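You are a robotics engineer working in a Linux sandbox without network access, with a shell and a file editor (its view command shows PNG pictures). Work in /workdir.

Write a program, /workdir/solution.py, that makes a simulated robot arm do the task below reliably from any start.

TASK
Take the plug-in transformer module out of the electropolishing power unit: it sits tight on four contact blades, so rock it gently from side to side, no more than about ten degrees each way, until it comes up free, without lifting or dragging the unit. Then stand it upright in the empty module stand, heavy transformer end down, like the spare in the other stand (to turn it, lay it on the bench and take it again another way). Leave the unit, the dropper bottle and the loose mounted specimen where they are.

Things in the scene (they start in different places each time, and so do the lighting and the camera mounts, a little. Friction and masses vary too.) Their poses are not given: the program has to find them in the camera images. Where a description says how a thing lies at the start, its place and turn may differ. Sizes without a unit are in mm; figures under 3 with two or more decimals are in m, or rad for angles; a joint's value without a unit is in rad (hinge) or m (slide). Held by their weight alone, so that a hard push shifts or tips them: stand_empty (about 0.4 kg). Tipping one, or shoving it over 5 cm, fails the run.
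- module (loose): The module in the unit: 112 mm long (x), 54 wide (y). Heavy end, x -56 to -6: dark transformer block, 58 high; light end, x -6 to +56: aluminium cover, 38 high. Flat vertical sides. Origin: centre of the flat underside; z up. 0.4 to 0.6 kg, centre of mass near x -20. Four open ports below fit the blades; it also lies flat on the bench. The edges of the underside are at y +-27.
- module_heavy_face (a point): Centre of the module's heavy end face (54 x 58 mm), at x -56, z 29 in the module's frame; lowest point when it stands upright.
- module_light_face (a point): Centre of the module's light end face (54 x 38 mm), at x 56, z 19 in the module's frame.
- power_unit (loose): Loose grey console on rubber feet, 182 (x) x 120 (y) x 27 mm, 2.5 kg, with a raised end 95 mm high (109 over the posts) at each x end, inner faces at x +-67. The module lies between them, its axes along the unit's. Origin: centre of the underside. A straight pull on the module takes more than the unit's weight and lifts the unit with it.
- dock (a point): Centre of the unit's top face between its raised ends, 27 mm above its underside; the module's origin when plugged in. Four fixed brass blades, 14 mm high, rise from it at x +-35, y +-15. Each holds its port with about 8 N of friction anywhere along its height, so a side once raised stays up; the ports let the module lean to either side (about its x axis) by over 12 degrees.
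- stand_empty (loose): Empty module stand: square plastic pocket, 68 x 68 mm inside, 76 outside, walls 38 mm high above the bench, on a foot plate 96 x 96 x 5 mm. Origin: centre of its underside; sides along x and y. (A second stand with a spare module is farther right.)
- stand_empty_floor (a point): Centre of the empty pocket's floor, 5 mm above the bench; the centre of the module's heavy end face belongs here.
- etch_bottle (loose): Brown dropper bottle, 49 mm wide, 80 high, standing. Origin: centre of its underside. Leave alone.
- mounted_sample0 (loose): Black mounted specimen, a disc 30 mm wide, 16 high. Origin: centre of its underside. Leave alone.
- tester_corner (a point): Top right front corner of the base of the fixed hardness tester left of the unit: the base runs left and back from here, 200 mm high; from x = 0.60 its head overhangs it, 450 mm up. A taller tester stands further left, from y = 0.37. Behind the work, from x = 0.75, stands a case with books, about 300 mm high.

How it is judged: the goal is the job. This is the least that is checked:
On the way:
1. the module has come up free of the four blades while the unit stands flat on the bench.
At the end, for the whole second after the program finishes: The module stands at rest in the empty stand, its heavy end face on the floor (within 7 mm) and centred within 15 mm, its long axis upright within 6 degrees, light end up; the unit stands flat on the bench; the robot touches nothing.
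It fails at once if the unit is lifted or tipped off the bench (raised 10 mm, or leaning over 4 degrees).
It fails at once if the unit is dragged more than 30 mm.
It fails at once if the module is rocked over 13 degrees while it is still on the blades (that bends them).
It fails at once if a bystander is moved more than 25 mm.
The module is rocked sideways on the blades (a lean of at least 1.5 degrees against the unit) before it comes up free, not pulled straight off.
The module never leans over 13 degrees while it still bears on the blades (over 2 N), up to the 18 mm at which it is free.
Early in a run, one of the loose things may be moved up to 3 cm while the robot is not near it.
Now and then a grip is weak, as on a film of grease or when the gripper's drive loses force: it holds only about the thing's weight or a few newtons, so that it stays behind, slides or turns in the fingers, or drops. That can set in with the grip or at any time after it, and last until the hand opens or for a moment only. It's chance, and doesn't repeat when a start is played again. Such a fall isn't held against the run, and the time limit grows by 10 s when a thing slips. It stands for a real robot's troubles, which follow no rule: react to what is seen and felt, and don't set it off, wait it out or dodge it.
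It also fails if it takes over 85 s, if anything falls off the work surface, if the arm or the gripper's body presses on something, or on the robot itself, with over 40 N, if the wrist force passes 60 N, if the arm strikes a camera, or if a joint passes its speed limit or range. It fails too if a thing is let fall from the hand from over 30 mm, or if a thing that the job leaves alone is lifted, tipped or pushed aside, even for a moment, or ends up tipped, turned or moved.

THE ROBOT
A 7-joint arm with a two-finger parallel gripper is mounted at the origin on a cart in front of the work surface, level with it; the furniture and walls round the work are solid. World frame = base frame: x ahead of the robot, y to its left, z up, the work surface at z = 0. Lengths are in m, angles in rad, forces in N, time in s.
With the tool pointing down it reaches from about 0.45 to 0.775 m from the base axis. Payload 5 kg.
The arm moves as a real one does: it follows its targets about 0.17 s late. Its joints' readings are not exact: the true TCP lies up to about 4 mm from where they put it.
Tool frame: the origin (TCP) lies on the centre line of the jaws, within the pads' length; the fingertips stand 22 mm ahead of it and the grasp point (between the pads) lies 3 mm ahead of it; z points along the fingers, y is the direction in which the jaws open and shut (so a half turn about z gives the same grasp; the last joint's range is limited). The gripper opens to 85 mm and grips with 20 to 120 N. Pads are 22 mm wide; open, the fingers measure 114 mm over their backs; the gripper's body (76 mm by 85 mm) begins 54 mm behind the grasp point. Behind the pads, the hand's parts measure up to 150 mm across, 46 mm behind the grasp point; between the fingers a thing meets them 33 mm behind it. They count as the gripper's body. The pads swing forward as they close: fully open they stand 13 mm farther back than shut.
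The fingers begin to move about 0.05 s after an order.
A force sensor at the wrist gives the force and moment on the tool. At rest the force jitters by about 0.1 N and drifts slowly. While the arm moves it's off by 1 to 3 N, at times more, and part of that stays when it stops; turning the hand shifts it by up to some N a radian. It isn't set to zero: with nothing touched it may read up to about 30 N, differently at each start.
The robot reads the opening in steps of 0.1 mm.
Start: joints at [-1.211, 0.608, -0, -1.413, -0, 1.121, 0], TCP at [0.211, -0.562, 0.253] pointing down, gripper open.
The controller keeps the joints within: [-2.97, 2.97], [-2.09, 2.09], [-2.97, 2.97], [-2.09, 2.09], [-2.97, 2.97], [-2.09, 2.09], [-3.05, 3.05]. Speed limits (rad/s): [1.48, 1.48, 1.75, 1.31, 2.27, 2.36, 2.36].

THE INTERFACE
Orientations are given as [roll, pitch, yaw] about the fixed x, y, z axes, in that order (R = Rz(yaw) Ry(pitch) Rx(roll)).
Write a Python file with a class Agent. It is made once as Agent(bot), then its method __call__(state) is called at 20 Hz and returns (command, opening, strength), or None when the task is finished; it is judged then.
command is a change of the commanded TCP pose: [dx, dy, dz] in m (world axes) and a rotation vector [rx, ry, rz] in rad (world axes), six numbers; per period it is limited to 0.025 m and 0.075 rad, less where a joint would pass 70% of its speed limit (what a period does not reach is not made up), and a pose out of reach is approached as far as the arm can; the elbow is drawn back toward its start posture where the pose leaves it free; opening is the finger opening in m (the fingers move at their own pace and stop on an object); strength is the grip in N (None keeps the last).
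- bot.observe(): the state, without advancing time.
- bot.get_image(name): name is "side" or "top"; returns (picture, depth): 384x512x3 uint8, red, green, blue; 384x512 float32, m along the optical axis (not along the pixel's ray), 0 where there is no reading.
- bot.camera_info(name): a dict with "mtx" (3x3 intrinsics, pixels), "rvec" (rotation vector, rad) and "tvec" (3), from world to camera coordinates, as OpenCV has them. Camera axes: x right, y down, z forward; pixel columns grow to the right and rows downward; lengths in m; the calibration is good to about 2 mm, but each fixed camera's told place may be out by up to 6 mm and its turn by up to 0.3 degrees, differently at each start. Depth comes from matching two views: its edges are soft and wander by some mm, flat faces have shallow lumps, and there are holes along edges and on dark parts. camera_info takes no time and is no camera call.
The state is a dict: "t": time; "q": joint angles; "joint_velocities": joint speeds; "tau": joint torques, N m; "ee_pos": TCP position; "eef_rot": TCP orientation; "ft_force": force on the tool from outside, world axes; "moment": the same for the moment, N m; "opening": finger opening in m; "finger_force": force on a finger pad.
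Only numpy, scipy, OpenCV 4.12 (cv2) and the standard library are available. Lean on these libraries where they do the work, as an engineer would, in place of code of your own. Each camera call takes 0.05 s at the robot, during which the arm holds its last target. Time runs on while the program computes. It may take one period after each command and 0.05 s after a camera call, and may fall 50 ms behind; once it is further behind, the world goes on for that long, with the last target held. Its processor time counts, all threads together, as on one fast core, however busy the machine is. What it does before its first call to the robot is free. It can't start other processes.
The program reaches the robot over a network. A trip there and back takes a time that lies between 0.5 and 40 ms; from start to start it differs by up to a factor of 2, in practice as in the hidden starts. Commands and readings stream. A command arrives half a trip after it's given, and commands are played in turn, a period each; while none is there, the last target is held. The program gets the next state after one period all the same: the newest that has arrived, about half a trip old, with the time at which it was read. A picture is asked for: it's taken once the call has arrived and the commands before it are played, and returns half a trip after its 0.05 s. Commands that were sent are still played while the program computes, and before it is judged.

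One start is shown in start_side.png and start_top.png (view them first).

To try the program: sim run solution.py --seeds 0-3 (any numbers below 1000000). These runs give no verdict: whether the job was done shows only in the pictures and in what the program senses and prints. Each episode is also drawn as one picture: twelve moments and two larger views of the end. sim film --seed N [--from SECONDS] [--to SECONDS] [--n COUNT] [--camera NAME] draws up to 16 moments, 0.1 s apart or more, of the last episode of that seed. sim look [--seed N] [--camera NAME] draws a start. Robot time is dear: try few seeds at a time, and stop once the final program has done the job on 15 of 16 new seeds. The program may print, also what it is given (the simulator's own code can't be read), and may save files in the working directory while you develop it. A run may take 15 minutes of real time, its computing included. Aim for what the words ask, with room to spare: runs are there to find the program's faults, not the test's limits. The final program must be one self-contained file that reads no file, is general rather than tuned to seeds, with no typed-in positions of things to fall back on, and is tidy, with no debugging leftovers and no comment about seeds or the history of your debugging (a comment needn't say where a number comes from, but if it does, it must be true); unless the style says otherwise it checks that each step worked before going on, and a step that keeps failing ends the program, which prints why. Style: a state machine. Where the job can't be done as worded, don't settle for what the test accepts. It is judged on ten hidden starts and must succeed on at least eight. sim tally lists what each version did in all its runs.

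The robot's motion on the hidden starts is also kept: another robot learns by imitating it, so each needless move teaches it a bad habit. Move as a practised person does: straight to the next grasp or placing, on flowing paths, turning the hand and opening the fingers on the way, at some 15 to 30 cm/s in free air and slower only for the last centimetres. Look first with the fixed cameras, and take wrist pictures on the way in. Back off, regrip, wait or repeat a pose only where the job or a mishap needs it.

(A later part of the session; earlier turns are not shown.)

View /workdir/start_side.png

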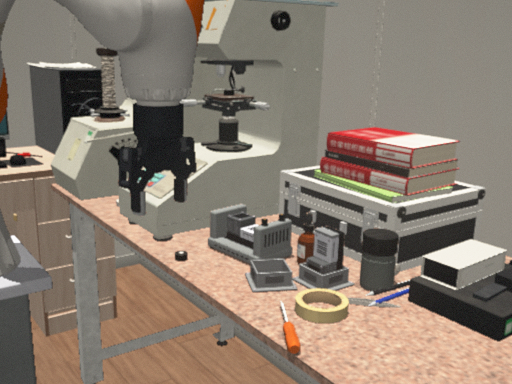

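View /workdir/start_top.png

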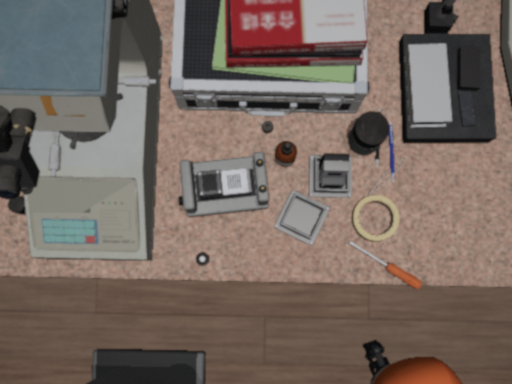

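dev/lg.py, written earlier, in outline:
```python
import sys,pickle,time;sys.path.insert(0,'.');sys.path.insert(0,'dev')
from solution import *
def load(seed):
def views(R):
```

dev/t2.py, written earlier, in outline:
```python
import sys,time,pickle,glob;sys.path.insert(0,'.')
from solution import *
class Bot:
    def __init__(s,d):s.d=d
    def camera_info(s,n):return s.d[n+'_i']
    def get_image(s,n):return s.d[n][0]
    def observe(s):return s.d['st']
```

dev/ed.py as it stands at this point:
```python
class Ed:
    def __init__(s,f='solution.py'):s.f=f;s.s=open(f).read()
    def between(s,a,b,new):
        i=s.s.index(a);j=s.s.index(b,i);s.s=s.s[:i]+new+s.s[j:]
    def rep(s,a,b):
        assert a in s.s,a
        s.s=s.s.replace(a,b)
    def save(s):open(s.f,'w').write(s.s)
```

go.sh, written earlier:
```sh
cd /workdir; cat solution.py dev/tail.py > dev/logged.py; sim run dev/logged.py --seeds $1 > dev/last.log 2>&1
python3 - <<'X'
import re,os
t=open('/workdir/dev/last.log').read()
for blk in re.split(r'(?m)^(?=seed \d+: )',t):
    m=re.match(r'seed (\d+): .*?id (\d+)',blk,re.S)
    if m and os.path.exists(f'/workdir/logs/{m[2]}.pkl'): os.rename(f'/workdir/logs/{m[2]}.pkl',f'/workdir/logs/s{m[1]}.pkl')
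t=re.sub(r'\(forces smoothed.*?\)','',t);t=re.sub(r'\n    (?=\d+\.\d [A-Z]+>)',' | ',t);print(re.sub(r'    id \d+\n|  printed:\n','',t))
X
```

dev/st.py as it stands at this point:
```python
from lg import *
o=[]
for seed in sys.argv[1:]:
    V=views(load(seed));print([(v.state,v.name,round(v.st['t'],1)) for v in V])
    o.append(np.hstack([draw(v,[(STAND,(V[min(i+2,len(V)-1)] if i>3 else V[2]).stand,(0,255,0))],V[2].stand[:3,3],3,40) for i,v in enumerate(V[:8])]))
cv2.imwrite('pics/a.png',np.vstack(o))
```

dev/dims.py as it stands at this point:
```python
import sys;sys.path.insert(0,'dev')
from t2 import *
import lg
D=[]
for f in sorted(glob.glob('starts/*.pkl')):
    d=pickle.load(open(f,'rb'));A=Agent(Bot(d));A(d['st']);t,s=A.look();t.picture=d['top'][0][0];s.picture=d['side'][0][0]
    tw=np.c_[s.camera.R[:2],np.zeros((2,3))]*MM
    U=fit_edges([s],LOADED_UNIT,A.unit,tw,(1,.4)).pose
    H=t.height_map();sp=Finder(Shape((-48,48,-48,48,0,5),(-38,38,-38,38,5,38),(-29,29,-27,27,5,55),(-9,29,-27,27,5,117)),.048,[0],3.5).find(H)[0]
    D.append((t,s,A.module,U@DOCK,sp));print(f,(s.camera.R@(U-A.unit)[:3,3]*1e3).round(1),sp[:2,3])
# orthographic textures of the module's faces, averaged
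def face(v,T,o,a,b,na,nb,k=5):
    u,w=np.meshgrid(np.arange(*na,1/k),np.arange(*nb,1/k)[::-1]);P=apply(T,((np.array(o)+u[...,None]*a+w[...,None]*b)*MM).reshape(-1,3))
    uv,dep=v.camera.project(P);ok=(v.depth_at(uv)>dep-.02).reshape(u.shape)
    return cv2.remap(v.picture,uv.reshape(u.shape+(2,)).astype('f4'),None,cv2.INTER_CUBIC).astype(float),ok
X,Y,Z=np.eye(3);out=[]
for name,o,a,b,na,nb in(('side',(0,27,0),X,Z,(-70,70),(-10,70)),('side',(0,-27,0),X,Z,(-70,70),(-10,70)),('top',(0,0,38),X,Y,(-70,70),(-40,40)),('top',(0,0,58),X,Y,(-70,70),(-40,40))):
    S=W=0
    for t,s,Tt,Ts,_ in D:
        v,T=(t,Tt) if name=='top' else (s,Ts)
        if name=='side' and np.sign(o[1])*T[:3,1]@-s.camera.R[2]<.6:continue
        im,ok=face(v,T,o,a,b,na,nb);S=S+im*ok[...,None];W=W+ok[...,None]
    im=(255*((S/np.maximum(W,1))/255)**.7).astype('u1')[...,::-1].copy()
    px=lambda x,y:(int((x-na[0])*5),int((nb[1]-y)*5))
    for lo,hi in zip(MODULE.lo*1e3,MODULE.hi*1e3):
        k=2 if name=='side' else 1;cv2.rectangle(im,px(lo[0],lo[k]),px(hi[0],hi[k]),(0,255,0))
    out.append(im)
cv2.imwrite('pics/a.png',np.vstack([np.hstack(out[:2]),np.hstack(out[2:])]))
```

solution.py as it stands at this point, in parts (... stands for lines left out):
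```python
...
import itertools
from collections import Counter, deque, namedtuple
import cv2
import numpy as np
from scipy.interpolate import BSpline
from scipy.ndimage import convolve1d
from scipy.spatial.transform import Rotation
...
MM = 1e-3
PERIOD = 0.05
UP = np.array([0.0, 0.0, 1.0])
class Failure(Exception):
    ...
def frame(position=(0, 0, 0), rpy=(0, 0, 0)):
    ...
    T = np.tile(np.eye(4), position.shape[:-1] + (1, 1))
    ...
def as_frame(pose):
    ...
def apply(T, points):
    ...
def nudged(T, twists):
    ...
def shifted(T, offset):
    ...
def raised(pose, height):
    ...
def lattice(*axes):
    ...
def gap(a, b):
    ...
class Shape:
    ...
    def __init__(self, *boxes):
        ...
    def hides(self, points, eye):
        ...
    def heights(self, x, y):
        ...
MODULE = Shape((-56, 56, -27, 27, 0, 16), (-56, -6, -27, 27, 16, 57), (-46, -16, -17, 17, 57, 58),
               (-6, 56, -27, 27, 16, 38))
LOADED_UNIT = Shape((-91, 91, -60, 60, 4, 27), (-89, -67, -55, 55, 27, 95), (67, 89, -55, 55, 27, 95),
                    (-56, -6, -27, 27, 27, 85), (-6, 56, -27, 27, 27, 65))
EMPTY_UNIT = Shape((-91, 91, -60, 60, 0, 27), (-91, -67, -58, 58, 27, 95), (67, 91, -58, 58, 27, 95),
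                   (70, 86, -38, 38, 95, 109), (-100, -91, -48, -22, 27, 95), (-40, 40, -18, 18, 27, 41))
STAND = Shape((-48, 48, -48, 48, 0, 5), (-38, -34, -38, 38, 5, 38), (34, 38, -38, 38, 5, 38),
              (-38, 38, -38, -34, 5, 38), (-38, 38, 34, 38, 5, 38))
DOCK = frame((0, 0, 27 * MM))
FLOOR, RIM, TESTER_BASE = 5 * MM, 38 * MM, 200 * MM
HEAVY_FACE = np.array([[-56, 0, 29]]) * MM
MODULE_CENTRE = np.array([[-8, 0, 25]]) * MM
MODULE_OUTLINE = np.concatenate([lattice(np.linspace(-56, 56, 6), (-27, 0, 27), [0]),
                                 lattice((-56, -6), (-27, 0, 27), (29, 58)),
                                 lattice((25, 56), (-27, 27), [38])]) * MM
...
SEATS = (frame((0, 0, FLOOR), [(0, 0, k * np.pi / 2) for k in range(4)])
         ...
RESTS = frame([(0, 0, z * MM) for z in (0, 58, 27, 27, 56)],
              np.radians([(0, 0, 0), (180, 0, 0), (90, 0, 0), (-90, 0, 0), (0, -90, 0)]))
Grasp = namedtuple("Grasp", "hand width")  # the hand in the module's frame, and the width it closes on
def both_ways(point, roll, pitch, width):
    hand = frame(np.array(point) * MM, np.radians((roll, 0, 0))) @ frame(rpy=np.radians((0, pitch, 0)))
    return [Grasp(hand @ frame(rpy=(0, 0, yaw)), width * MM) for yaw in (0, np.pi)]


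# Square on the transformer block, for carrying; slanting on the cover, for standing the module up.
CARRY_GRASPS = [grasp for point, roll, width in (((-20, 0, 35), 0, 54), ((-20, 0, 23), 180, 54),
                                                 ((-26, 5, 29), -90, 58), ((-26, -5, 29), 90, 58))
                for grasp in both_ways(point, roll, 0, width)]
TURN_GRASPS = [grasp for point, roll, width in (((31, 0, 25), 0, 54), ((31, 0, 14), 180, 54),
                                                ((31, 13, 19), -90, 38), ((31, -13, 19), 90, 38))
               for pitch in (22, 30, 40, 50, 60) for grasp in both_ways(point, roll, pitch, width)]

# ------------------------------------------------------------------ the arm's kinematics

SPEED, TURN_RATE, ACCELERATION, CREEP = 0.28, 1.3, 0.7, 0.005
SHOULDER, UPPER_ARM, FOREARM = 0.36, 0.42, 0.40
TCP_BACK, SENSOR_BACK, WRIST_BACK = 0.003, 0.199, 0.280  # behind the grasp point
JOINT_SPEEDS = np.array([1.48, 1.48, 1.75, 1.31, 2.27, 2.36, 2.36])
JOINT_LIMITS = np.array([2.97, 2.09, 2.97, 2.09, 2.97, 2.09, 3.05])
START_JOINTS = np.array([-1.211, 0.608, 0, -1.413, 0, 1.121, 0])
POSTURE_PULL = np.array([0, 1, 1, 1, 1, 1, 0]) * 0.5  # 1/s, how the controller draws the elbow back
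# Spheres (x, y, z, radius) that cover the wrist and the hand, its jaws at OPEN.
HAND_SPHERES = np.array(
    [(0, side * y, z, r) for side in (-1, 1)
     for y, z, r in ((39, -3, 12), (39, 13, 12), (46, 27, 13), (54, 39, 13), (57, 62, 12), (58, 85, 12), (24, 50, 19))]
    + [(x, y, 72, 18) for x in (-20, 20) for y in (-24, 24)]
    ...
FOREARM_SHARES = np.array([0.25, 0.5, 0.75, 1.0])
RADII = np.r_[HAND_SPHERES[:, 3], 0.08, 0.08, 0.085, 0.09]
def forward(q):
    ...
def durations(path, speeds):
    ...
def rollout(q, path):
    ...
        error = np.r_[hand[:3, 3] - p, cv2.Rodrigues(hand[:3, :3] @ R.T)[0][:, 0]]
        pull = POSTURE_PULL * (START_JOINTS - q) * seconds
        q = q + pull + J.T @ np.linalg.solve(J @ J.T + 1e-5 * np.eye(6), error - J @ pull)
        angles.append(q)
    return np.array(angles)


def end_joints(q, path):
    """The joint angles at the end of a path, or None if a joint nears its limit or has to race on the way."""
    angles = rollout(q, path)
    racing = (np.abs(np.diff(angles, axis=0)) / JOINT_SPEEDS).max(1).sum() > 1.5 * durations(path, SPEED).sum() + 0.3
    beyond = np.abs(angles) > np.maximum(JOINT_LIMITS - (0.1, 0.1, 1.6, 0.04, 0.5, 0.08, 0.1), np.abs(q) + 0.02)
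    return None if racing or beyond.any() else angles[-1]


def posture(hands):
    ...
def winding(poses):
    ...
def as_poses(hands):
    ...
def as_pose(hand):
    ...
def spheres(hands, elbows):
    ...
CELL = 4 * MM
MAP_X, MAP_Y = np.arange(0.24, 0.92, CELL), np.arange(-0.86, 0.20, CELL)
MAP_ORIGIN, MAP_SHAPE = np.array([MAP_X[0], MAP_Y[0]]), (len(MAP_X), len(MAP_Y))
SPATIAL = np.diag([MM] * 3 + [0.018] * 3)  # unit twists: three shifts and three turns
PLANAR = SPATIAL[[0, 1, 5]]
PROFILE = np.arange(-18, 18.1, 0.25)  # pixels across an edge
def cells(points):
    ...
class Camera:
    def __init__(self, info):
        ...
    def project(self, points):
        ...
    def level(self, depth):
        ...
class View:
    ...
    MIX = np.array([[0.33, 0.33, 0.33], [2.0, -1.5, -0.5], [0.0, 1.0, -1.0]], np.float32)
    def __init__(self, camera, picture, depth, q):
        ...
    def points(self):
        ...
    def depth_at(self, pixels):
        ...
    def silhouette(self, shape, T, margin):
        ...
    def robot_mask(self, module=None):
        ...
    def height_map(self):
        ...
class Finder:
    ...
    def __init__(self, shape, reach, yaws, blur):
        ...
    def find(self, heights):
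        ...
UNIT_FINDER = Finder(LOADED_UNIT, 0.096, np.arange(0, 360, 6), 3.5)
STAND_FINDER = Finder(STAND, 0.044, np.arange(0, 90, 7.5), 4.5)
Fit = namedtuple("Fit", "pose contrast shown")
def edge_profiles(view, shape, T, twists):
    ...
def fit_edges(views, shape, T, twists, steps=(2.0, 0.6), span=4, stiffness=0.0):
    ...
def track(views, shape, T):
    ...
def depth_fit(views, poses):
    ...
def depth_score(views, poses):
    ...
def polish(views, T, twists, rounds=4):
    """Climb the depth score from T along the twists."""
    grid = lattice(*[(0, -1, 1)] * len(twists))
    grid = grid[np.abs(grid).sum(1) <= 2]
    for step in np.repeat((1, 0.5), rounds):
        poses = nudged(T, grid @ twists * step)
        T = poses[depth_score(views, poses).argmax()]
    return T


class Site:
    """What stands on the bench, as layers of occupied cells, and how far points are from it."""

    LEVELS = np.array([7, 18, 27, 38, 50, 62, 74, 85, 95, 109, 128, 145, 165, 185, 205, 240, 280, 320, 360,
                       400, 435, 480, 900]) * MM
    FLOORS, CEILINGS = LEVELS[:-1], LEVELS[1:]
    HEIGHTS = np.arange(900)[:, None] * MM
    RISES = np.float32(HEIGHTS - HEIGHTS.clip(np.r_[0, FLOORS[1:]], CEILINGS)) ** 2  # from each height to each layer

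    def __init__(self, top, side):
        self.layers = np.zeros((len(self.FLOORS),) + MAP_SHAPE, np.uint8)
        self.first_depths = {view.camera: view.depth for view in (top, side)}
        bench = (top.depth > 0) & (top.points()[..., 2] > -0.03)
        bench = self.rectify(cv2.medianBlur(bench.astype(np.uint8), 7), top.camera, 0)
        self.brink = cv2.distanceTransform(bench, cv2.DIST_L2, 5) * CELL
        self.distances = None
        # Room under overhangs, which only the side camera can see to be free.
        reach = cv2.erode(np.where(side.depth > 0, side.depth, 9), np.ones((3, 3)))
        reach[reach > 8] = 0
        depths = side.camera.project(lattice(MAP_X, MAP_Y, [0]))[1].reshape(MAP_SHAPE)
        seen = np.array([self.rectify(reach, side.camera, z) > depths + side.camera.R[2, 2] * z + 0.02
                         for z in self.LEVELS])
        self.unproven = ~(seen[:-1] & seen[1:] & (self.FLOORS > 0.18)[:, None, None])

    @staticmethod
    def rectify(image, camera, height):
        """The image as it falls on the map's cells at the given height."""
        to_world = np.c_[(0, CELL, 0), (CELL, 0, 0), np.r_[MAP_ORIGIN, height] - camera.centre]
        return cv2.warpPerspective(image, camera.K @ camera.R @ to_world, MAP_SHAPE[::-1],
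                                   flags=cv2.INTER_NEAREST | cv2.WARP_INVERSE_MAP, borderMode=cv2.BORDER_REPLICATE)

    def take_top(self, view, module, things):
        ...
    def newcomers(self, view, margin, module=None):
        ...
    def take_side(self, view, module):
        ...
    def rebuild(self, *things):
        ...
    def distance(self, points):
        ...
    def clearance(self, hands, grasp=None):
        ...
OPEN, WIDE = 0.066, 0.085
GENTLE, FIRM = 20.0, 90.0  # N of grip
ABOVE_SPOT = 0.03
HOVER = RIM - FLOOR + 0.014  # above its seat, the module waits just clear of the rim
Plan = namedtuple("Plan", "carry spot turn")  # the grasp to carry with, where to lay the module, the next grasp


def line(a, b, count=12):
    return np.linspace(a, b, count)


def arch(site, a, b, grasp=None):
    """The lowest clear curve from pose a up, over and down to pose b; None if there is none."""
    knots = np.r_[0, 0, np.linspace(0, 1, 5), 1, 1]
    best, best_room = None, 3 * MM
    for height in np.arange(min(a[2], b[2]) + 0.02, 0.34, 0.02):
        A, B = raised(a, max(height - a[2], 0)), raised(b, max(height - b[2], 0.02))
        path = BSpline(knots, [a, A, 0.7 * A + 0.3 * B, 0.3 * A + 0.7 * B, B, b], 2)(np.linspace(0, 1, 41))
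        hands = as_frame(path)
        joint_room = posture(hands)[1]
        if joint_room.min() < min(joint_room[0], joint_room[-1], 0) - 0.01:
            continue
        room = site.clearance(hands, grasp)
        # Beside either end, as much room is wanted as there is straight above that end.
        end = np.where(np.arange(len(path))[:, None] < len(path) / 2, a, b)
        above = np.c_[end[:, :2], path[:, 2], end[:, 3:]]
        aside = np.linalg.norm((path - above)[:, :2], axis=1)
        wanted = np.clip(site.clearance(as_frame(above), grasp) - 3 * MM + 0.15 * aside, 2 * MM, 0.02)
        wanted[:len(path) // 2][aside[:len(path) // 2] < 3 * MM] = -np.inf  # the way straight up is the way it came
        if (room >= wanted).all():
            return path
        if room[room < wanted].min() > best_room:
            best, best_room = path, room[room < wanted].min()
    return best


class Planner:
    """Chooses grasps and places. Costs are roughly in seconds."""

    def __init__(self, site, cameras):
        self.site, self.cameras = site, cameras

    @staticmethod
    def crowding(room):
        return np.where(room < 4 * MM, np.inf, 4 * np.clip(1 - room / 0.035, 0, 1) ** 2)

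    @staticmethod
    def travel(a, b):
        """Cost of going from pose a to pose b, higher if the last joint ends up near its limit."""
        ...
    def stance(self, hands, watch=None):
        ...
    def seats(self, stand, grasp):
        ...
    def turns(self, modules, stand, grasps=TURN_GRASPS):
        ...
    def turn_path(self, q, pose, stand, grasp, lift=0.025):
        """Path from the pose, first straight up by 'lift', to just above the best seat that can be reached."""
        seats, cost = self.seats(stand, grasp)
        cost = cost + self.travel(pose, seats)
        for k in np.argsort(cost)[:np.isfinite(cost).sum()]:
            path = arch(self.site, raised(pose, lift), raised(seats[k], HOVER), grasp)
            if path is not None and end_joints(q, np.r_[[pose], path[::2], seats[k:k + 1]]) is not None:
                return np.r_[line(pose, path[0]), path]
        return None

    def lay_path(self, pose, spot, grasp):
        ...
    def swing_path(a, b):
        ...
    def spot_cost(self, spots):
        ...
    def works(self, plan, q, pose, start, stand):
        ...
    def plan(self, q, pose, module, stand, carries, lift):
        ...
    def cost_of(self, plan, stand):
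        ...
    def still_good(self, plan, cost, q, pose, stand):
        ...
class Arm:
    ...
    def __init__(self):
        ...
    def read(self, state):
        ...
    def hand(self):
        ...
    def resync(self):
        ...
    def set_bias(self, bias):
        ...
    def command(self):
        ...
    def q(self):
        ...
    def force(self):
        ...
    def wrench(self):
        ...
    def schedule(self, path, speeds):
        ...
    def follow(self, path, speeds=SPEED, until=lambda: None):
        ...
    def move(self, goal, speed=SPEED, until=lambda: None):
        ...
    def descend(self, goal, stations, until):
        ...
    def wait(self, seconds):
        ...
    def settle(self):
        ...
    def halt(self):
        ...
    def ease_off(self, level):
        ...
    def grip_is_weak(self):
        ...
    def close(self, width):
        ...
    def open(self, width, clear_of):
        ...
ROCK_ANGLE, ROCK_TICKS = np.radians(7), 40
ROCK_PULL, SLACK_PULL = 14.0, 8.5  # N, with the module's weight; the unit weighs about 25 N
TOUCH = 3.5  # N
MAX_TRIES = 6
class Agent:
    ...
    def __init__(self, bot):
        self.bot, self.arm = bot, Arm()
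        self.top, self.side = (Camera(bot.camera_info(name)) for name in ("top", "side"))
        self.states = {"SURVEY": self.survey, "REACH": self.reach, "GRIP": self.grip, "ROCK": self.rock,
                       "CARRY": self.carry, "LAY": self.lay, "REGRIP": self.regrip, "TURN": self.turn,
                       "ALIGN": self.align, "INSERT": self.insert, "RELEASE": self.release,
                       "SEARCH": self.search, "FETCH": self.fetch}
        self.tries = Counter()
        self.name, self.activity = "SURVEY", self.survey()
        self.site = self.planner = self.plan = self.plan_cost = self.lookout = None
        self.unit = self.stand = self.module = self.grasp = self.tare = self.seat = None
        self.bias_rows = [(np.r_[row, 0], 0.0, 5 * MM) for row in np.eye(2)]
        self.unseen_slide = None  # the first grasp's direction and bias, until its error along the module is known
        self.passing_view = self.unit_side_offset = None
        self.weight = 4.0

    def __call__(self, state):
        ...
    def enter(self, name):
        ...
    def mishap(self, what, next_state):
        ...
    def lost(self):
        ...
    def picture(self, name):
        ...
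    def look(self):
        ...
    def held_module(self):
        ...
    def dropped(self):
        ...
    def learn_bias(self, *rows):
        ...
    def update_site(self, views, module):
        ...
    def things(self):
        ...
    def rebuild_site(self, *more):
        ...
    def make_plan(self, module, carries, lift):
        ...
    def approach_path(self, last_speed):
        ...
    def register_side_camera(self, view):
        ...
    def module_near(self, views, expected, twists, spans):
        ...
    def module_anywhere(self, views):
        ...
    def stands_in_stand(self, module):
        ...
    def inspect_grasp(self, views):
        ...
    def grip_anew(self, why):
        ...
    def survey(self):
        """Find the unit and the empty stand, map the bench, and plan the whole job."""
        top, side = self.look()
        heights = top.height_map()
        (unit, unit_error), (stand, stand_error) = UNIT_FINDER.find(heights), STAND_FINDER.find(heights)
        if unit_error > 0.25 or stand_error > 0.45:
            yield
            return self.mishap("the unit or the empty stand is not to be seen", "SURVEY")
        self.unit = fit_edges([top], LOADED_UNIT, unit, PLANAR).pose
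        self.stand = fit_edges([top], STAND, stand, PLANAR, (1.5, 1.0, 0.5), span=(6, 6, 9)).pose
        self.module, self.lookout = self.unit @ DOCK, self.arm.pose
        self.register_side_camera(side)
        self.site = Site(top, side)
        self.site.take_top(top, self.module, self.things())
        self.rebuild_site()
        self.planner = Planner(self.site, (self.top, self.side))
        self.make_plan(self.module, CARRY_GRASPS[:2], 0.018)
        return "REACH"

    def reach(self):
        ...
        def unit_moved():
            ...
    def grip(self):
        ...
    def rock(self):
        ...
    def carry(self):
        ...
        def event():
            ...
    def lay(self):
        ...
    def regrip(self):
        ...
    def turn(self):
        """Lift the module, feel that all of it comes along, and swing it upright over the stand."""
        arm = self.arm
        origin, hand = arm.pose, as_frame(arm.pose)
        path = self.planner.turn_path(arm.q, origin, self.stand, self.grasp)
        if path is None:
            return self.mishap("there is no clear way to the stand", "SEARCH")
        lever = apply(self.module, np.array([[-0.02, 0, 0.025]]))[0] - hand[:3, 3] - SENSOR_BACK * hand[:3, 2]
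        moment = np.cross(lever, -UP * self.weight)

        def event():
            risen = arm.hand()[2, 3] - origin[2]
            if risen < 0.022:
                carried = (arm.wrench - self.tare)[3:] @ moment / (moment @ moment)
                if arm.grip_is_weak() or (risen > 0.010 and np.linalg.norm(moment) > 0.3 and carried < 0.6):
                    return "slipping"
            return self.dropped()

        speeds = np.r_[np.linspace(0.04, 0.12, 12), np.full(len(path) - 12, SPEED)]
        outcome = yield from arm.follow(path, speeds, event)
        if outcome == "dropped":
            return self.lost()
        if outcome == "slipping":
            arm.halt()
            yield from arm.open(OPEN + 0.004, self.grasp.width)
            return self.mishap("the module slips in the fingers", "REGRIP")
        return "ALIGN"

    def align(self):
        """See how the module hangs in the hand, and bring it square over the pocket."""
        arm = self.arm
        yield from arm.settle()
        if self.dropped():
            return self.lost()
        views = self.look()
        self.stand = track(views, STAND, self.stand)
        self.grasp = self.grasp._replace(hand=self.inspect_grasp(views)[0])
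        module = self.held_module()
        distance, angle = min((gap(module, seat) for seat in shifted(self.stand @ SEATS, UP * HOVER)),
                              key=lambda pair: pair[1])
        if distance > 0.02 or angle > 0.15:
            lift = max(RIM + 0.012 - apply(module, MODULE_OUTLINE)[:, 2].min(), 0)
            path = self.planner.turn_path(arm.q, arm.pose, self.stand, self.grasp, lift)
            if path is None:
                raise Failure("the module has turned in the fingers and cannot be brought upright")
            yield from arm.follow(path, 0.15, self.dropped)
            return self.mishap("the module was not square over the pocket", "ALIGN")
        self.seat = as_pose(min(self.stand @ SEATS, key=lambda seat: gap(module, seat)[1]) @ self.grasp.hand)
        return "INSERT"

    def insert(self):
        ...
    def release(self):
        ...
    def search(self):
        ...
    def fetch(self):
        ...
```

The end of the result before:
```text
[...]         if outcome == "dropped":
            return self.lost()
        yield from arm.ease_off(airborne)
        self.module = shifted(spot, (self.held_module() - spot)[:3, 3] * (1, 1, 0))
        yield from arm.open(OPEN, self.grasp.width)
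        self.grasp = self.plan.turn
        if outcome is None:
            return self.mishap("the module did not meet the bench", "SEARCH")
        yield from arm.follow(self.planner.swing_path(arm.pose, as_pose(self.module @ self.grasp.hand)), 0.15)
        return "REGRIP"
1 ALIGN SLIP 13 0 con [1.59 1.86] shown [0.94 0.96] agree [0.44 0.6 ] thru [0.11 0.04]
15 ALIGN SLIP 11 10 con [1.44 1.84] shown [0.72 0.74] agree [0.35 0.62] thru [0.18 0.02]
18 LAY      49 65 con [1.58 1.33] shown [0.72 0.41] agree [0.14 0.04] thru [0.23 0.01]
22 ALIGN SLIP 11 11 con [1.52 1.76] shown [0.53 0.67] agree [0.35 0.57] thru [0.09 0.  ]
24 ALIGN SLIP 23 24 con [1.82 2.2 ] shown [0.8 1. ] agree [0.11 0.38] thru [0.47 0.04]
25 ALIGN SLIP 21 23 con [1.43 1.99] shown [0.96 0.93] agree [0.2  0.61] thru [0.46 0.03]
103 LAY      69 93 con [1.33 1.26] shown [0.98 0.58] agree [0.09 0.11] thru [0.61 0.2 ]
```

```bash
cd /workdir && sim run solution.py --seeds 103,200-207 | sed 's/(forces smoothed.*limit)//' | grep -v 'printed:'
```

```text
seed 103: ran (24.43 s, 0.79 s of it while the program computed)
  peaks : {'wrist_N': 19.11, 'joint_speed': 0.65}
    Done: the module stands in the stand.
seed 200: ran (26.91 s, 0.82 s of it while the program computed)
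  peaks : {'wrist_N': 14.2, 'joint_speed': 0.59}
    5.5 s, ROCK: the grip slipped on the module; going to GRIP.
    6.9 s, ROCK: the grip slipped on the module; going to GRIP.
    Done: the module stands in the stand.
seed 201: ran (25.47 s, 0.73 s of it while the program computed)
  peaks : {'wrist_N': 18.3, 'joint_speed': 0.58}
    5.4 s, ROCK: the grip slipped on the module; going to GRIP.
    Done: the module stands in the stand.
seed 202: ran (22.84 s, 0.58 s of it while the program computed)
  peaks : {'wrist_N': 16.33, 'joint_speed': 0.58}
    Done: the module stands in the stand.
seed 203: ran (24.82 s, 0.82 s of it while the program computed)
  peaks : {'wrist_N': 16.7, 'joint_speed': 0.6}
    15.7 s, TURN: the module slips in the fingers; going to REGRIP.
    Done: the module stands in the stand.
seed 204: ran (32.38 s, 1.31 s of it while the program computed)
  peaks : {'wrist_N': 20.02, 'joint_speed': 0.59}
    16.0 s, TURN: there is no clear way to the stand; going to SEARCH.
    Done: the module stands in the stand.
seed 205: ran (23.41 s, 0.55 s of it while the program computed)
  peaks : {'wrist_N': 22.93, 'joint_speed': 0.58}
    Done: the module stands in the stand.
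seed 206: ran (22.91 s, 0.67 s of it while the program computed)
  peaks : {'wrist_N': 19.99, 'joint_speed': 0.59}
    Done: the module stands in the stand.
seed 207: ran (1.74 s, 0.28 s of it while the program computed)
  peaks : {'wrist_N': 0.03, 'joint_speed': 0.0}
    Stopped in SURVEY: no free place on the bench from which to stand the module up.
seed 103 drawn, picture: /workdir/pics/film_84_103.png
seed 200 drawn, picture: /workdir/pics/film_84_200.png
seed 201 drawn, picture: /workdir/pics/film_84_201.png
seed 202 drawn, picture: /workdir/pics/film_84_202.png
seed 203 drawn, picture: /workdir/pics/film_84_203.png
seed 204 drawn, picture: /workdir/pics/film_84_204.png
seed 205 drawn, picture: /workdir/pics/film_84_205.png
seed 206 drawn, picture: /workdir/pics/film_84_206.png
9 run
```

```bash
cd /workdir && cp pics/film_84_204.png pics/k204.png; bash dev/go.sh 200,204,207; sim look --seed 207 --camera top
```

View /workdir/pics/k204.png

```text
seed 200: ran (23.33 s, 0.74 s of it while the program computed)
  peaks : {'wrist_N': 14.02, 'joint_speed': 0.6}
    id 399893 | 0.0 BI>AS [ 0.9 -0.6]
      plan [ 0.456 -0.412] 108 a 22 cost 3.0 | 0.0 SURVEY>REACH | 3.4 REACH>GRIP | 0.0 BI>AS [-2.  -3.9] | 4.7 GRIP>ROCK | 7.6 ROCK>CARRY
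      plan [ 0.448 -0.372] -168 a 60 cost 9.4 | 9.8 CARRY>LAY stand MOVED [-2.5 27.2] 0.0deg | 0.0 IN>HAND [-1.8  1.7  0.7] 0.0  | 13.6 LAY>REGRIP w 4.9 | 0.0 BI>AS [-1.4 -4.6] | 14.2 REGRIP>TURN | 17.3 TURN>ALIGN | 0.0 IN>HAND [-1.5  1.1 -3.3] 0.0  | 17.5 ALIGN>INSERT shift [ 1.5 -1.1  3.3] rot [0. 0. 0.] | 20.9 INSERT>RELEASE dz -2.1 F [ 0.1  2.  11.1] | 21.9 RELEASE>DONE
    Done: the module stands in the stand.
seed 204: ran (32.74 s, 1.27 s of it while the program computed)
  peaks : {'wrist_N': 17.84, 'joint_speed': 0.59}
    id 133523 | 0.0 BI>AS [ 2.  -1.4]
      plan [ 0.464 -0.348] -72 a 40 cost 5.4 | 0.0 SURVEY>REACH | 3.9 REACH>GRIP | 0.0 BI>AS [ 1.2 -3.2] | 5.3 GRIP>ROCK | 8.2 ROCK>CARRY
      plan [ 0.44  -0.364] -132 a 60 cost 7.1 | 11.3 CARRY>LAY stand MOVED [ 14.6 -20.7] 0.0deg | 0.0 IN>HAND [ 3.8 -1.6 -0.1] 0.0  | 14.7 LAY>REGRIP w 4.0 | 0.0 BI>AS [ 6.9 -4.4] | 16.0 REGRIP>TURN
    16.0 s, TURN: there is no clear way to the stand; going to SEARCH. | 16.0 TURN>SEARCH | 0.0 FOU>ND [ 450. -361.    0.] [   0.    0. -131.] [0.73] | 18.3 SEARCH>FETCH | 23.0 FETCH>REGRIP | 23.6 REGRIP>TURN | 26.8 TURN>ALIGN | 0.0 IN>HAND [-1.4 -0.3 -0.7] 0.0  | 27.1 ALIGN>INSERT shift [1.4 0.3 0.7] rot [0. 0. 0.] | 30.3 INSERT>RELEASE dz -0.4 F [ 0.9 -0.4 12.4] | 31.3 RELEASE>DONE
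    Done: the module stands in the stand.
seed 207: ran (1.74 s, 0.28 s of it while the program computed)
  peaks : {'wrist_N': 0.03, 'joint_speed': 0.0}
    id 50724 | 0.0 BI>AS [ 1.5 -1.1]
    Stopped in SURVEY: no free place on the bench from which to stand the module up.
seed 200 drawn, picture: /workdir/pics/film_87_200.png
seed 204 drawn, picture: /workdir/pics/film_87_204.png
3 run

picture: /workdir/pics/look_3.png
```

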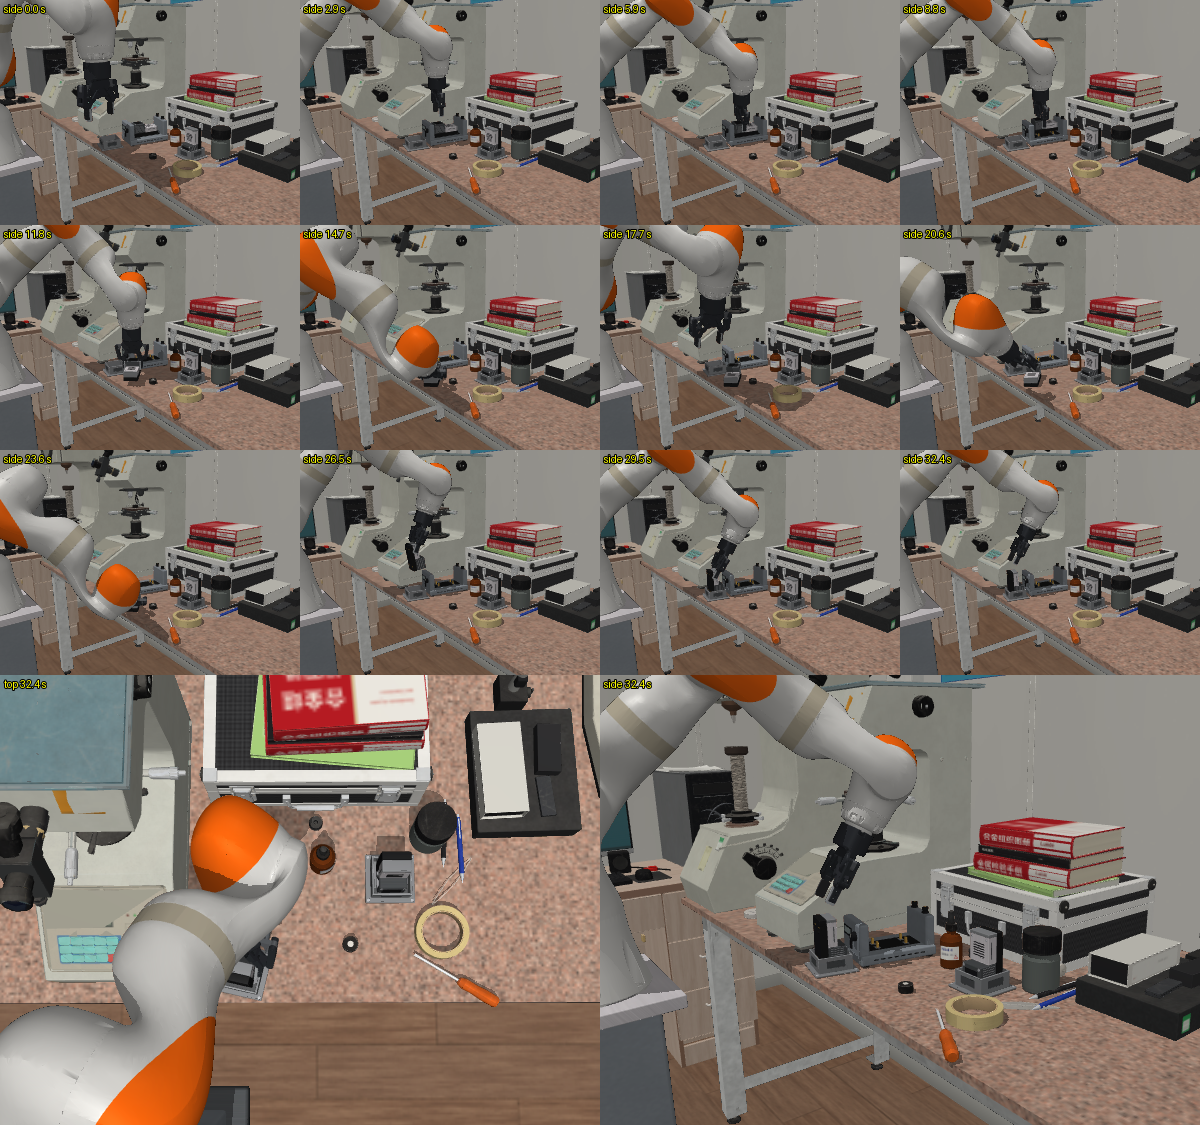

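```bash
cd /workdir && cat > dev/rp.py <<'X'
import sys;sys.path.insert(0,'.');sys.path.insert(0,'dev')
from lg import *
import solution as S
class Bot:
    def __init__(s,R):s.R=R;s.P=[r for r in R if r[0]=='pic'];s.i=0;s.st=s.P[0][3]
    def camera_info(s,n):return s.R[0][1 if n=='top' else 2]
    def get_image(s,n):
        r=s.P[s.i];assert r[1]==n;s.i+=1;s.st=r[3];return r[4]
    def observe(s):return s.P[min(s.i,len(s.P)-1)][3] if 0 else s.st
class Stop(Exception):pass
class RA(Agent):
    stop=None
    def picture(s,n):
        im=s.bot.get_image(n);return View(getattr(s,n),*im,s.bot.st['q'])
    def enter(s,n):
        if n==s.stop:raise Stop
        super().enter(n)
def replay(seed,stop):
    R=load(seed);A=RA(Bot(R));A.stop=stop
    try:
        for r in R:
            if r[0]=='st' and A(r[2]) is None:break
    except Stop:pass
    return A
X
cat > dev/t8.py <<'X'
from rp import *
from t2 import drawplan
A=replay(204,'TURN');P=A.planner;pose=A.arm.pose;print(A.arm.q,pose)
seats,cost=P.seats(A.stand,A.grasp);print(cost)
for k in np.flatnonzero(np.isfinite(cost)):
    path=arch(A.site,raised(pose,.025),raised(seats[k],HOVER),A.grasp);print(k,path is not None)
    if path is not None:
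        pp=np.r_[[pose], path[::2], seats[k:k + 1]];an=rollout(A.arm.q,pp);print(np.abs(an).max(0),(np.abs(np.diff(an, axis=0)) / JOINT_SPEEDS).max(1).sum(),durations(pp,SPEED).sum())
A=replay(207,'REACH');P=A.planner
for g in TURN_GRASPS[:10]:print(P.seats(A.stand,g)[1])
im=drawplan(A);v=views(load(207))[0]
cv2.imwrite('pics/a.png',np.hstack([cv2.resize(im,(830,768),interpolation=0),cv2.resize(v.picture[...,::-1],None,fx=2,fy=2)]))
X
OMP_NUM_THREADS=1 python3 dev/t8.py
```

View /workdir/pics/a.png

```text
[-1.392  1.302  0.437 -1.289  0.522  1.185  0.768] [ 0.43  -0.385  0.025  0.     1.047 -2.27 ]
[  inf 0.634   inf   inf]
1 True
[1.408 1.312 0.471 1.811 0.598 1.468 2.969] 1.4052440320637425 2.409075179095914
Stopped in SURVEY: no free place on the bench from which to stand the module up.
[inf inf inf inf]
[inf inf inf inf]
[inf inf inf inf]
[inf inf inf inf]
[inf inf inf inf]
[inf inf inf inf]
[  inf 1.485   inf   inf]
[  inf 1.485   inf   inf]
[  inf 0.653 5.526   inf]
[  inf 0.653 5.526   inf]
```

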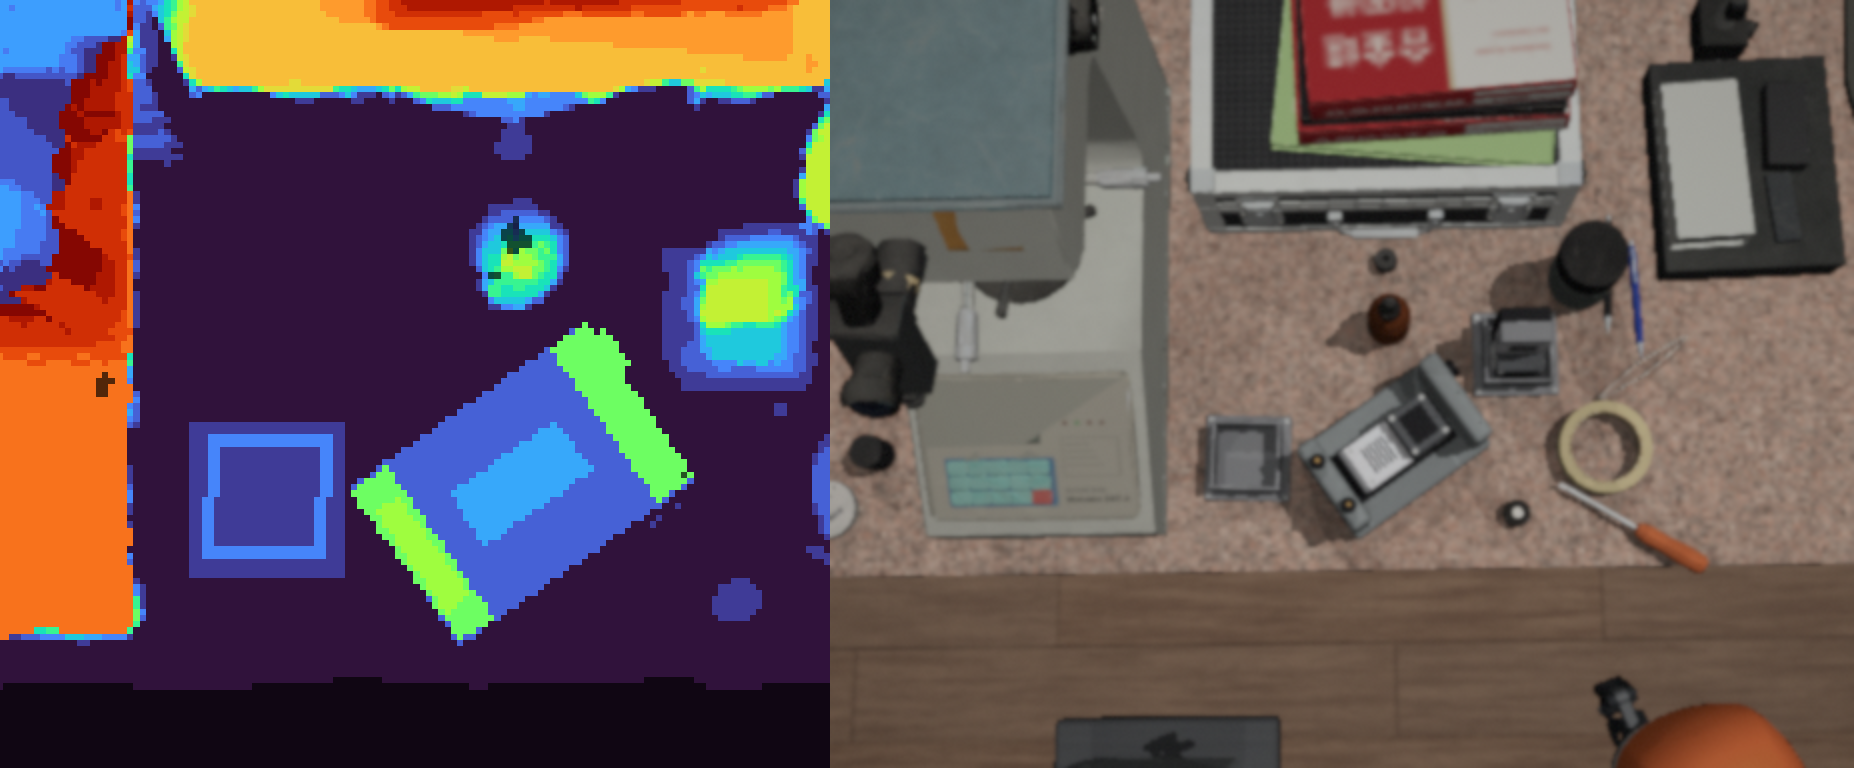

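```bash
cd /workdir && cat > dev/t9.py <<'X'
from rp import *
import glob
def works(self, plan, q, pose, start, stand):
    lay = self.lay_path(start, plan.spot, plan.carry);tag=(plan.spot[:2,3],round(np.degrees(np.arctan2(plan.spot[1,0],plan.spot[0,0]))),round(np.degrees(np.arcsin(plan.turn.hand[0,2]))),round(self.cost_of(plan,stand),1))
    if lay is None: print(tag,'nolay');return False
    laid, taken = as_pose(plan.spot @ plan.carry.hand), as_pose(plan.spot @ plan.turn.hand)
    swing = self.swing_path(laid, taken);pp=np.r_[line(pose, start), lay[12::3], swing]
    q2 = end_joints(q, pp);an=rollout(q,pp)
    print(tag,np.abs(an).max(0),round((np.abs(np.diff(an, axis=0)) / JOINT_SPEEDS).max(1).sum(),1),round(durations(pp,SPEED).sum(),1),q2 is not None,self.site.clearance(as_frame(swing)).min().round(3))
    seats,cost=self.seats(stand,plan.turn)
    for k in np.flatnonzero(np.isfinite(cost)):
        path=arch(self.site,raised(taken,.025),raised(seats[k],HOVER),plan.turn)
        if path is None:print('     ',k,'noarch');continue
        pp=np.r_[[taken], path[::2], seats[k:k + 1]];a2=rollout(an[-1],pp);print('     ',k,np.abs(a2).max(0),(np.abs(np.diff(a2, axis=0)) / JOINT_SPEEDS).max(1).sum().round(1),durations(pp,SPEED).sum().round(1))
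    return False
Planner.works=works
A=replay(207,'REACH');P=A.planner
for g in TURN_GRASPS[:10:2]:
    H=A.stand@SEATS@g.hand;print(H[:,2,2],(A.site.clearance(H)*1e3).round(),posture(H)[1],(A.site.clearance(shifted(H,UP*HOVER))*1e3).round(),posture(shifted(H,UP*HOVER))[1])
X
OMP_NUM_THREADS=1 python3 dev/t9.py
```

```text
Stopped in SURVEY: no free place on the bench from which to stand the module up.
[0.37 0.37 0.37 0.37] [  5. -23. -52. -86.] [-0.2   0.27 -0.33  0.33] [ 16.  22. -12. -53.] [-0.25  0.24 -0.34  0.29]
[0.5 0.5 0.5 0.5] [  5. -11. -13. -66.] [-0.21  0.39 -0.12  0.29] [ 16.  32. -17. -48.] [-0.25  0.35 -0.15  0.26]
[0.64 0.64 0.64 0.64] [  5.   2. -14. -53.] [-0.18  0.55  0.12  0.26] [ 16.  45. -24. -40.] [-0.2   0.5   0.07  0.24]
[0.77 0.77 0.77 0.77] [  5.  15. -10. -31.] [-0.12  0.65  0.35  0.24] [ 16.  57. -12. -24.] [-0.13  0.64  0.29  0.24]
[0.87 0.87 0.87 0.87] [  4.  27.   6. -12.] [-0.03  0.56  0.58  0.25] [19. 68.  7.  2.] [-0.03  0.56  0.51  0.25]
```

```bash
cd /workdir && cat > dev/t10.py <<'X'
from rp import *
A=replay(207,'REACH');P=A.planner;s=A.site
places=lattice(MAP_X[::2],MAP_Y[::2],[0]);roomy=(s.distances[cells(places)+(0,)]>.033**2)&(s.brink[cells(places)]>.028);places=places[roomy&(np.linalg.norm(places,axis=1)<.8)]
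yaws=frame(rpy=lattice([0],[0],np.radians(np.arange(0,360,12))));spots=shifted(np.tile(yaws,(len(places),1,1)),np.repeat(places,len(yaws),0))
b=P.spot_cost(spots);spots=spots[np.isfinite(b)];h=spots@CARRY_GRASPS[0].hand;c=P.stance(h);print(len(spots),np.isfinite(c).sum());spots=spots[np.isfinite(c)]
for x in(31,40):
  for p in(22,30,35,40,45,50,60):
    g=both_ways((x,0,25),0,p,54)[0];H=spots@g.hand;room=posture(H)[1];cl=s.clearance(H);cl[room<0]=-1;k=cl.argmax();cs=spheres(H[k:k+1],posture(H[k:k+1])[0])[0]
    Hs=A.stand@SEATS@g.hand
    print(x,p,'lay',(cl>.004).sum(),(cl[k]*1e3).round(),spots[k,:2,3],np.degrees(np.arctan2(spots[k,1,0],spots[k,0,0])).round(),room[k].round(2),(s.distance(cs)-RADII).argmin(),'seat',(s.clearance(Hs)*1e3).round(),(s.distance(spheres(Hs,posture(Hs)[0])[1])-RADII).argmin())
X
OMP_NUM_THREADS=1 python3 dev/t10.py
```

```text
Stopped in SURVEY: no free place on the bench from which to stand the module up.
5085 2981
31 22 lay 598 45.0 [ 0.66 -0.24] 168.0 0.46 17 seat [  5. -23. -52. -86.] 18
31 30 lay 351 40.0 [ 0.68 -0.24] 180.0 0.43 11 seat [  5. -11. -13. -66.] 18
31 35 lay 213 38.0 [ 0.7  -0.24] 180.0 0.42 11 seat [  5.  -4. -12. -54.] 15
31 40 lay 117 26.0 [ 0.7  -0.24] 180.0 0.38 20 seat [  5.   2. -14. -53.] 15
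31 45 lay 43 16.0 [ 0.7  -0.26] 168.0 0.32 22 seat [  5.   9. -15. -41.] 15
31 50 lay 2 5.0 [ 0.7  -0.26] 168.0 0.29 20 seat [  5.  15. -10. -31.] 15
31 60 lay 0 1.0 [ 0.64 -0.22] -132.0 0.74 5 seat [  4.  27.   6. -12.] 15
40 22 lay 493 45.0 [ 0.68 -0.24] 168.0 0.48 22 seat [  6. -14. -43. -85.] 18
40 30 lay 249 41.0 [ 0.69 -0.24] 180.0 0.43 11 seat [  6.  -2. -12. -60.] 15
40 35 lay 152 35.0 [ 0.7  -0.24] 180.0 0.4 20 seat [  5.   2. -15. -54.] 15
40 40 lay 71 23.0 [ 0.7  -0.26] 168.0 0.34 22 seat [  5.   9. -14. -44.] 15
40 45 lay 22 15.0 [ 0.7  -0.26] 168.0 0.29 20 seat [  5.  16. -18. -37.] 15
40 50 lay 0 2.0 [ 0.66 -0.24] -144.0 0.59 11 seat [  5.  22. -11. -29.] 15
40 60 lay 0 1.0 [ 0.42 -0.45] -144.0 0.65 7 seat [ 4. 35.  6. -8.] 15
```

```bash
cd /workdir && nproc && cat > dev/t11.py <<'X'
from rp import *
import glob,t2,io,contextlib
from multiprocessing import Pool
def gs(xs,ps): return [g for x in xs for p in ps for g in both_ways((x,0,25),0,p,54)]
SETS={'old':gs([31],(22,30,40,50,60)),'31f':gs([31],(22,30,37,44,52,60)),'39f':gs([39],(22,30,37,44,52,60)),'35ff':gs([35],range(20,66,5)),'both':gs([28,40],range(20,66,5))}
def job(f):
    with contextlib.redirect_stdout(io.StringIO()):
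        if f.startswith('starts'): d=pickle.load(open(f,'rb'));A=Agent(t2.Bot(d));A(d['st'])
        else: A=replay(f,'REACH')
    rng=np.random.default_rng(1);S0=A.stand;out=[]
    A.site.rebuild((EMPTY_UNIT,A.unit));Ts=[S0]
    for _ in range(200):
        an=rng.uniform(0,7);T=shifted(S0,np.array([np.cos(an),np.sin(an),0])*rng.uniform(.015,.03))
        if len(Ts)<4 and A.site.distance(apply(T,lattice(np.linspace(-.048,.048,9),np.linspace(-.048,.048,9),[.02]))).min()>.003:Ts.append(T)
    for T in Ts:
        A.stand=T;A.rebuild_site();row=[]
        for k,G in SETS.items():
            S.TURN_GRASPS[:]=G;t=time.time()
            try:
                A.make_plan(A.module,CARRY_GRASPS[:2] if T is S0 else [c0],.018);p=A.plan;se,co=A.planner.seats(T,p.turn)
                cl=min(A.site.clearance(np.array([p.spot@p.turn.hand,p.spot@p.carry.hand,as_frame(se[co.argmin()])])));row.append((A.plan_cost,cl*1e3,time.time()-t))
                if T is S0:c0=p.carry
            except Failure:row.append((99,0,time.time()-t));c0=CARRY_GRASPS[0] if T is S0 else c0
        out.append(row)
    return np.array(out)
if __name__=='__main__':
    F=sorted(glob.glob('starts/*.pkl'))+['24','25','26','27','28','29','30','103','104','105','107','200','204','207']
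    with Pool(4) as p:R=p.map(job,F)
    for f,r in zip(F,R):
        if (r[...,0]>90).any():print(f,r[...,0].round(0).tolist())
    R=np.concatenate(R)
    for i,k in enumerate(SETS):r=R[:,i];print(k,'none',(r[:,0]>90).sum(),'of',len(r),'med cost',np.median(r[:,0]).round(1),'clear<10',(r[:,1]<10).sum(),'clear<15',(r[:,1]<15).sum(),'t',r[:,2].mean().round(2),r[:,2].max().round(2))
X
OMP_NUM_THREADS=1 OPENBLAS_NUM_THREADS=1 python3 dev/t11.py
```

```text
4
30 [[10.0, 10.0, 99.0, 8.0, 10.0], [10.0, 10.0, 99.0, 13.0, 10.0], [10.0, 10.0, 8.0, 9.0, 8.0], [10.0, 10.0, 99.0, 14.0, 10.0]]
207 [[99.0, 8.0, 6.0, 7.0, 6.0], [5.0, 5.0, 4.0, 5.0, 4.0], [6.0, 7.0, 5.0, 6.0, 5.0], [6.0, 6.0, 5.0, 6.0, 5.0]]
old none 1 of 152 med cost 5.5 clear<10 42 clear<15 72 t 0.17 0.3
31f none 0 of 152 med cost 5.5 clear<10 42 clear<15 74 t 0.18 0.3
39f none 3 of 152 med cost 5.1 clear<10 42 clear<15 66 t 0.18 0.31
35ff none 0 of 152 med cost 5.1 clear<10 43 clear<15 69 t 0.21 0.38
both none 0 of 152 med cost 5.0 clear<10 39 clear<15 67 t 0.28 0.59
```

```bash
cd /workdir && python3 - <<'X'
import sys;sys.path.insert(0,'dev')
from ed import Ed
e=Ed()
e.between("TURN_GRASPS = [","\n# ---","""TURN_GRASPS = [grasp for (y, z), roll, width in (((0, 25), 0, 54), ((0, 14), 180, 54),
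                                                 ((13, 19), -90, 38), ((-13, 19), 90, 38))
               for x in (30, 38) for pitch in (22, 28, 34, 40, 45, 50, 55, 60)
               for grasp in both_ways((x, y, z), roll, pitch, width)]
""")
e.rep("def end_joints(q, path):","def end_joints(q, path, caution=1.0):")
e.rep("JOINT_LIMITS - (0.1, 0.1, 1.6, 0.04, 0.5, 0.08, 0.1), np.abs(q)","JOINT_LIMITS - caution * JOINT_MARGINS, np.abs(q)")
e.rep("START_JOINTS =","JOINT_MARGINS = np.array([0.1, 0.1, 1.6, 0.04, 0.5, 0.08, 0.15])\nSTART_JOINTS =")
e.rep("def arch(site, a, b, grasp=None):","def arch(site, a, b, grasp=None, caution=1.0):")
e.rep("best, best_room = None, 3 * MM","best, best_room = None, caution * 3 * MM")
e.between("    \"\"\"Chooses grasps and places.","    @staticmethod\n    def travel",'''    """Chooses grasps and places. Costs are roughly in seconds; 'caution' scales the least margins it accepts."""

    def __init__(self, site, cameras, caution):
        self.site, self.cameras, self.caution = site, cameras, caution

    def crowding(self, room):
        return np.where(room < self.caution * 4 * MM, np.inf, 4 * np.clip(1 - room / 0.035, 0, 1) ** 2)

''')
e.rep("""raised(seats[k], HOVER), grasp)
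            if path is not None and end_joints(q, np.r_[[pose], path[::2], seats[k:k + 1]]) is not None:
""","""raised(seats[k], HOVER), grasp, self.caution)
            if path is None:
                continue
            if end_joints(q, np.r_[[pose], path[::2], seats[k:k + 1]], self.caution) is not None:
""")
e.rep("self.site = self.planner = self.plan =","self.site = self.planner = self.pilot = self.plan =")
e.rep("""        self.planner = Planner(self.site, (self.top, self.side))
""","""        # A plan has room to spare, so that the pilot can still carry it out when things are found a little off.
        self.planner, self.pilot = (Planner(self.site, (self.top, self.side), caution) for caution in (1.0, 0.4))
""")
e.rep("path = self.planner.turn_path(arm.q, origin,","path = self.pilot.turn_path(arm.q, origin,")
e.rep("path = self.planner.turn_path(arm.q, arm.pose,","path = self.pilot.turn_path(arm.q, arm.pose,")
e.save()
X
awk 'length>120' solution.py
sed -i "s/^SETS=.*/SETS={'now':list(S.TURN_GRASPS)}/" dev/t11.py; OMP_NUM_THREADS=1 OPENBLAS_NUM_THREADS=1 python3 dev/t11.py;  OMP_NUM_THREADS=1 python3 dev/t3.py 17 19 23 26 29 2>&1 | grep -v '^[0-9]'; bash dev/go.sh 204,207
```

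```text
now none 0 of 152 med cost 5.1 clear<10 41 clear<15 66 t 0.27 0.5
  fetch ok 0.054 [0. 0. 1.] 0.3
  fetch ok 0.054 [0. 0. 1.] 0.5
  fetch ok 0.058 [ 0. -1.  0.] 0.53
  fetch ok 0.038 [0.71 0.71 0.  ] 0.08
  fetch ok 0.054 [0. 0. 1.] 0.48
seed 204: ran (24.77 s, 1.54 s of it while the program computed)
  peaks : {'wrist_N': 21.57, 'joint_speed': 0.58}
    id 133523 | 0.0 BI>AS [ 2.  -1.4]
      plan [ 0.464 -0.348] -72 a 34 cost 4.7 | 0.0 SURVEY>REACH | 4.0 REACH>GRIP | 0.0 BI>AS [ 1.2 -3.2] | 5.4 GRIP>ROCK | 8.2 ROCK>CARRY
      plan [ 0.464 -0.348] -72 a 40 cost 7.9 | 11.1 CARRY>LAY stand MOVED [ 14.6 -20.7] 0.0deg | 0.0 IN>HAND [ 2.9 -0.5  0.7] 0.0  | 14.7 LAY>REGRIP w 3.9 | 0.0 BI>AS [ 7. -4.] | 15.4 REGRIP>TURN | 19.3 TURN>ALIGN | 0.0 IN>HAND [-2.1 -0.2 -0. ] 0.0  | 19.5 ALIGN>INSERT shift [ 2.1  0.2 -0. ] rot [0. 0. 0.] | 22.4 INSERT>RELEASE dz 0.1 F [ 1.3 -0.8 10.9] | 23.3 RELEASE>DONE
    Done: the module stands in the stand.
seed 207: ran (22.89 s, 0.82 s of it while the program computed)
  peaks : {'wrist_N': 28.52, 'joint_speed': 0.58}
    id 50724 | 0.0 BI>AS [ 1.5 -1.1]
      plan [ 0.672 -0.252] 168 a 40 cost 6.5 | 0.0 SURVEY>REACH | 3.4 REACH>GRIP | 0.0 BI>AS [-0.4 -2.9] | 4.8 GRIP>ROCK | 7.5 ROCK>CARRY
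      plan [ 0.672 -0.252] 168 a 45 cost 7.7 | 10.0 CARRY>LAY stand MOVED [16.  -6.5] 0.5deg | 0.0 IN>HAND [-0.   2.8  2. ] 0.0  | 13.7 LAY>REGRIP w 4.6 | 0.0 BI>AS [-1.8 -0.7] | 14.4 REGRIP>TURN | 17.4 TURN>ALIGN | 0.0 IN>HAND [-1.3  2.   2. ] 0.0  | 17.6 ALIGN>INSERT shift [ 1.3 -2.  -2. ] rot [ 0.  0. -0.] | 20.4 INSERT>RELEASE dz 1.5 F [-2.  -0.6 13.8] | 21.4 RELEASE>DONE
    Done: the module stands in the stand.
seed 204 drawn, picture: /workdir/pics/film_89_204.png
seed 207 drawn, picture: /workdir/pics/film_89_207.png
2 run
```

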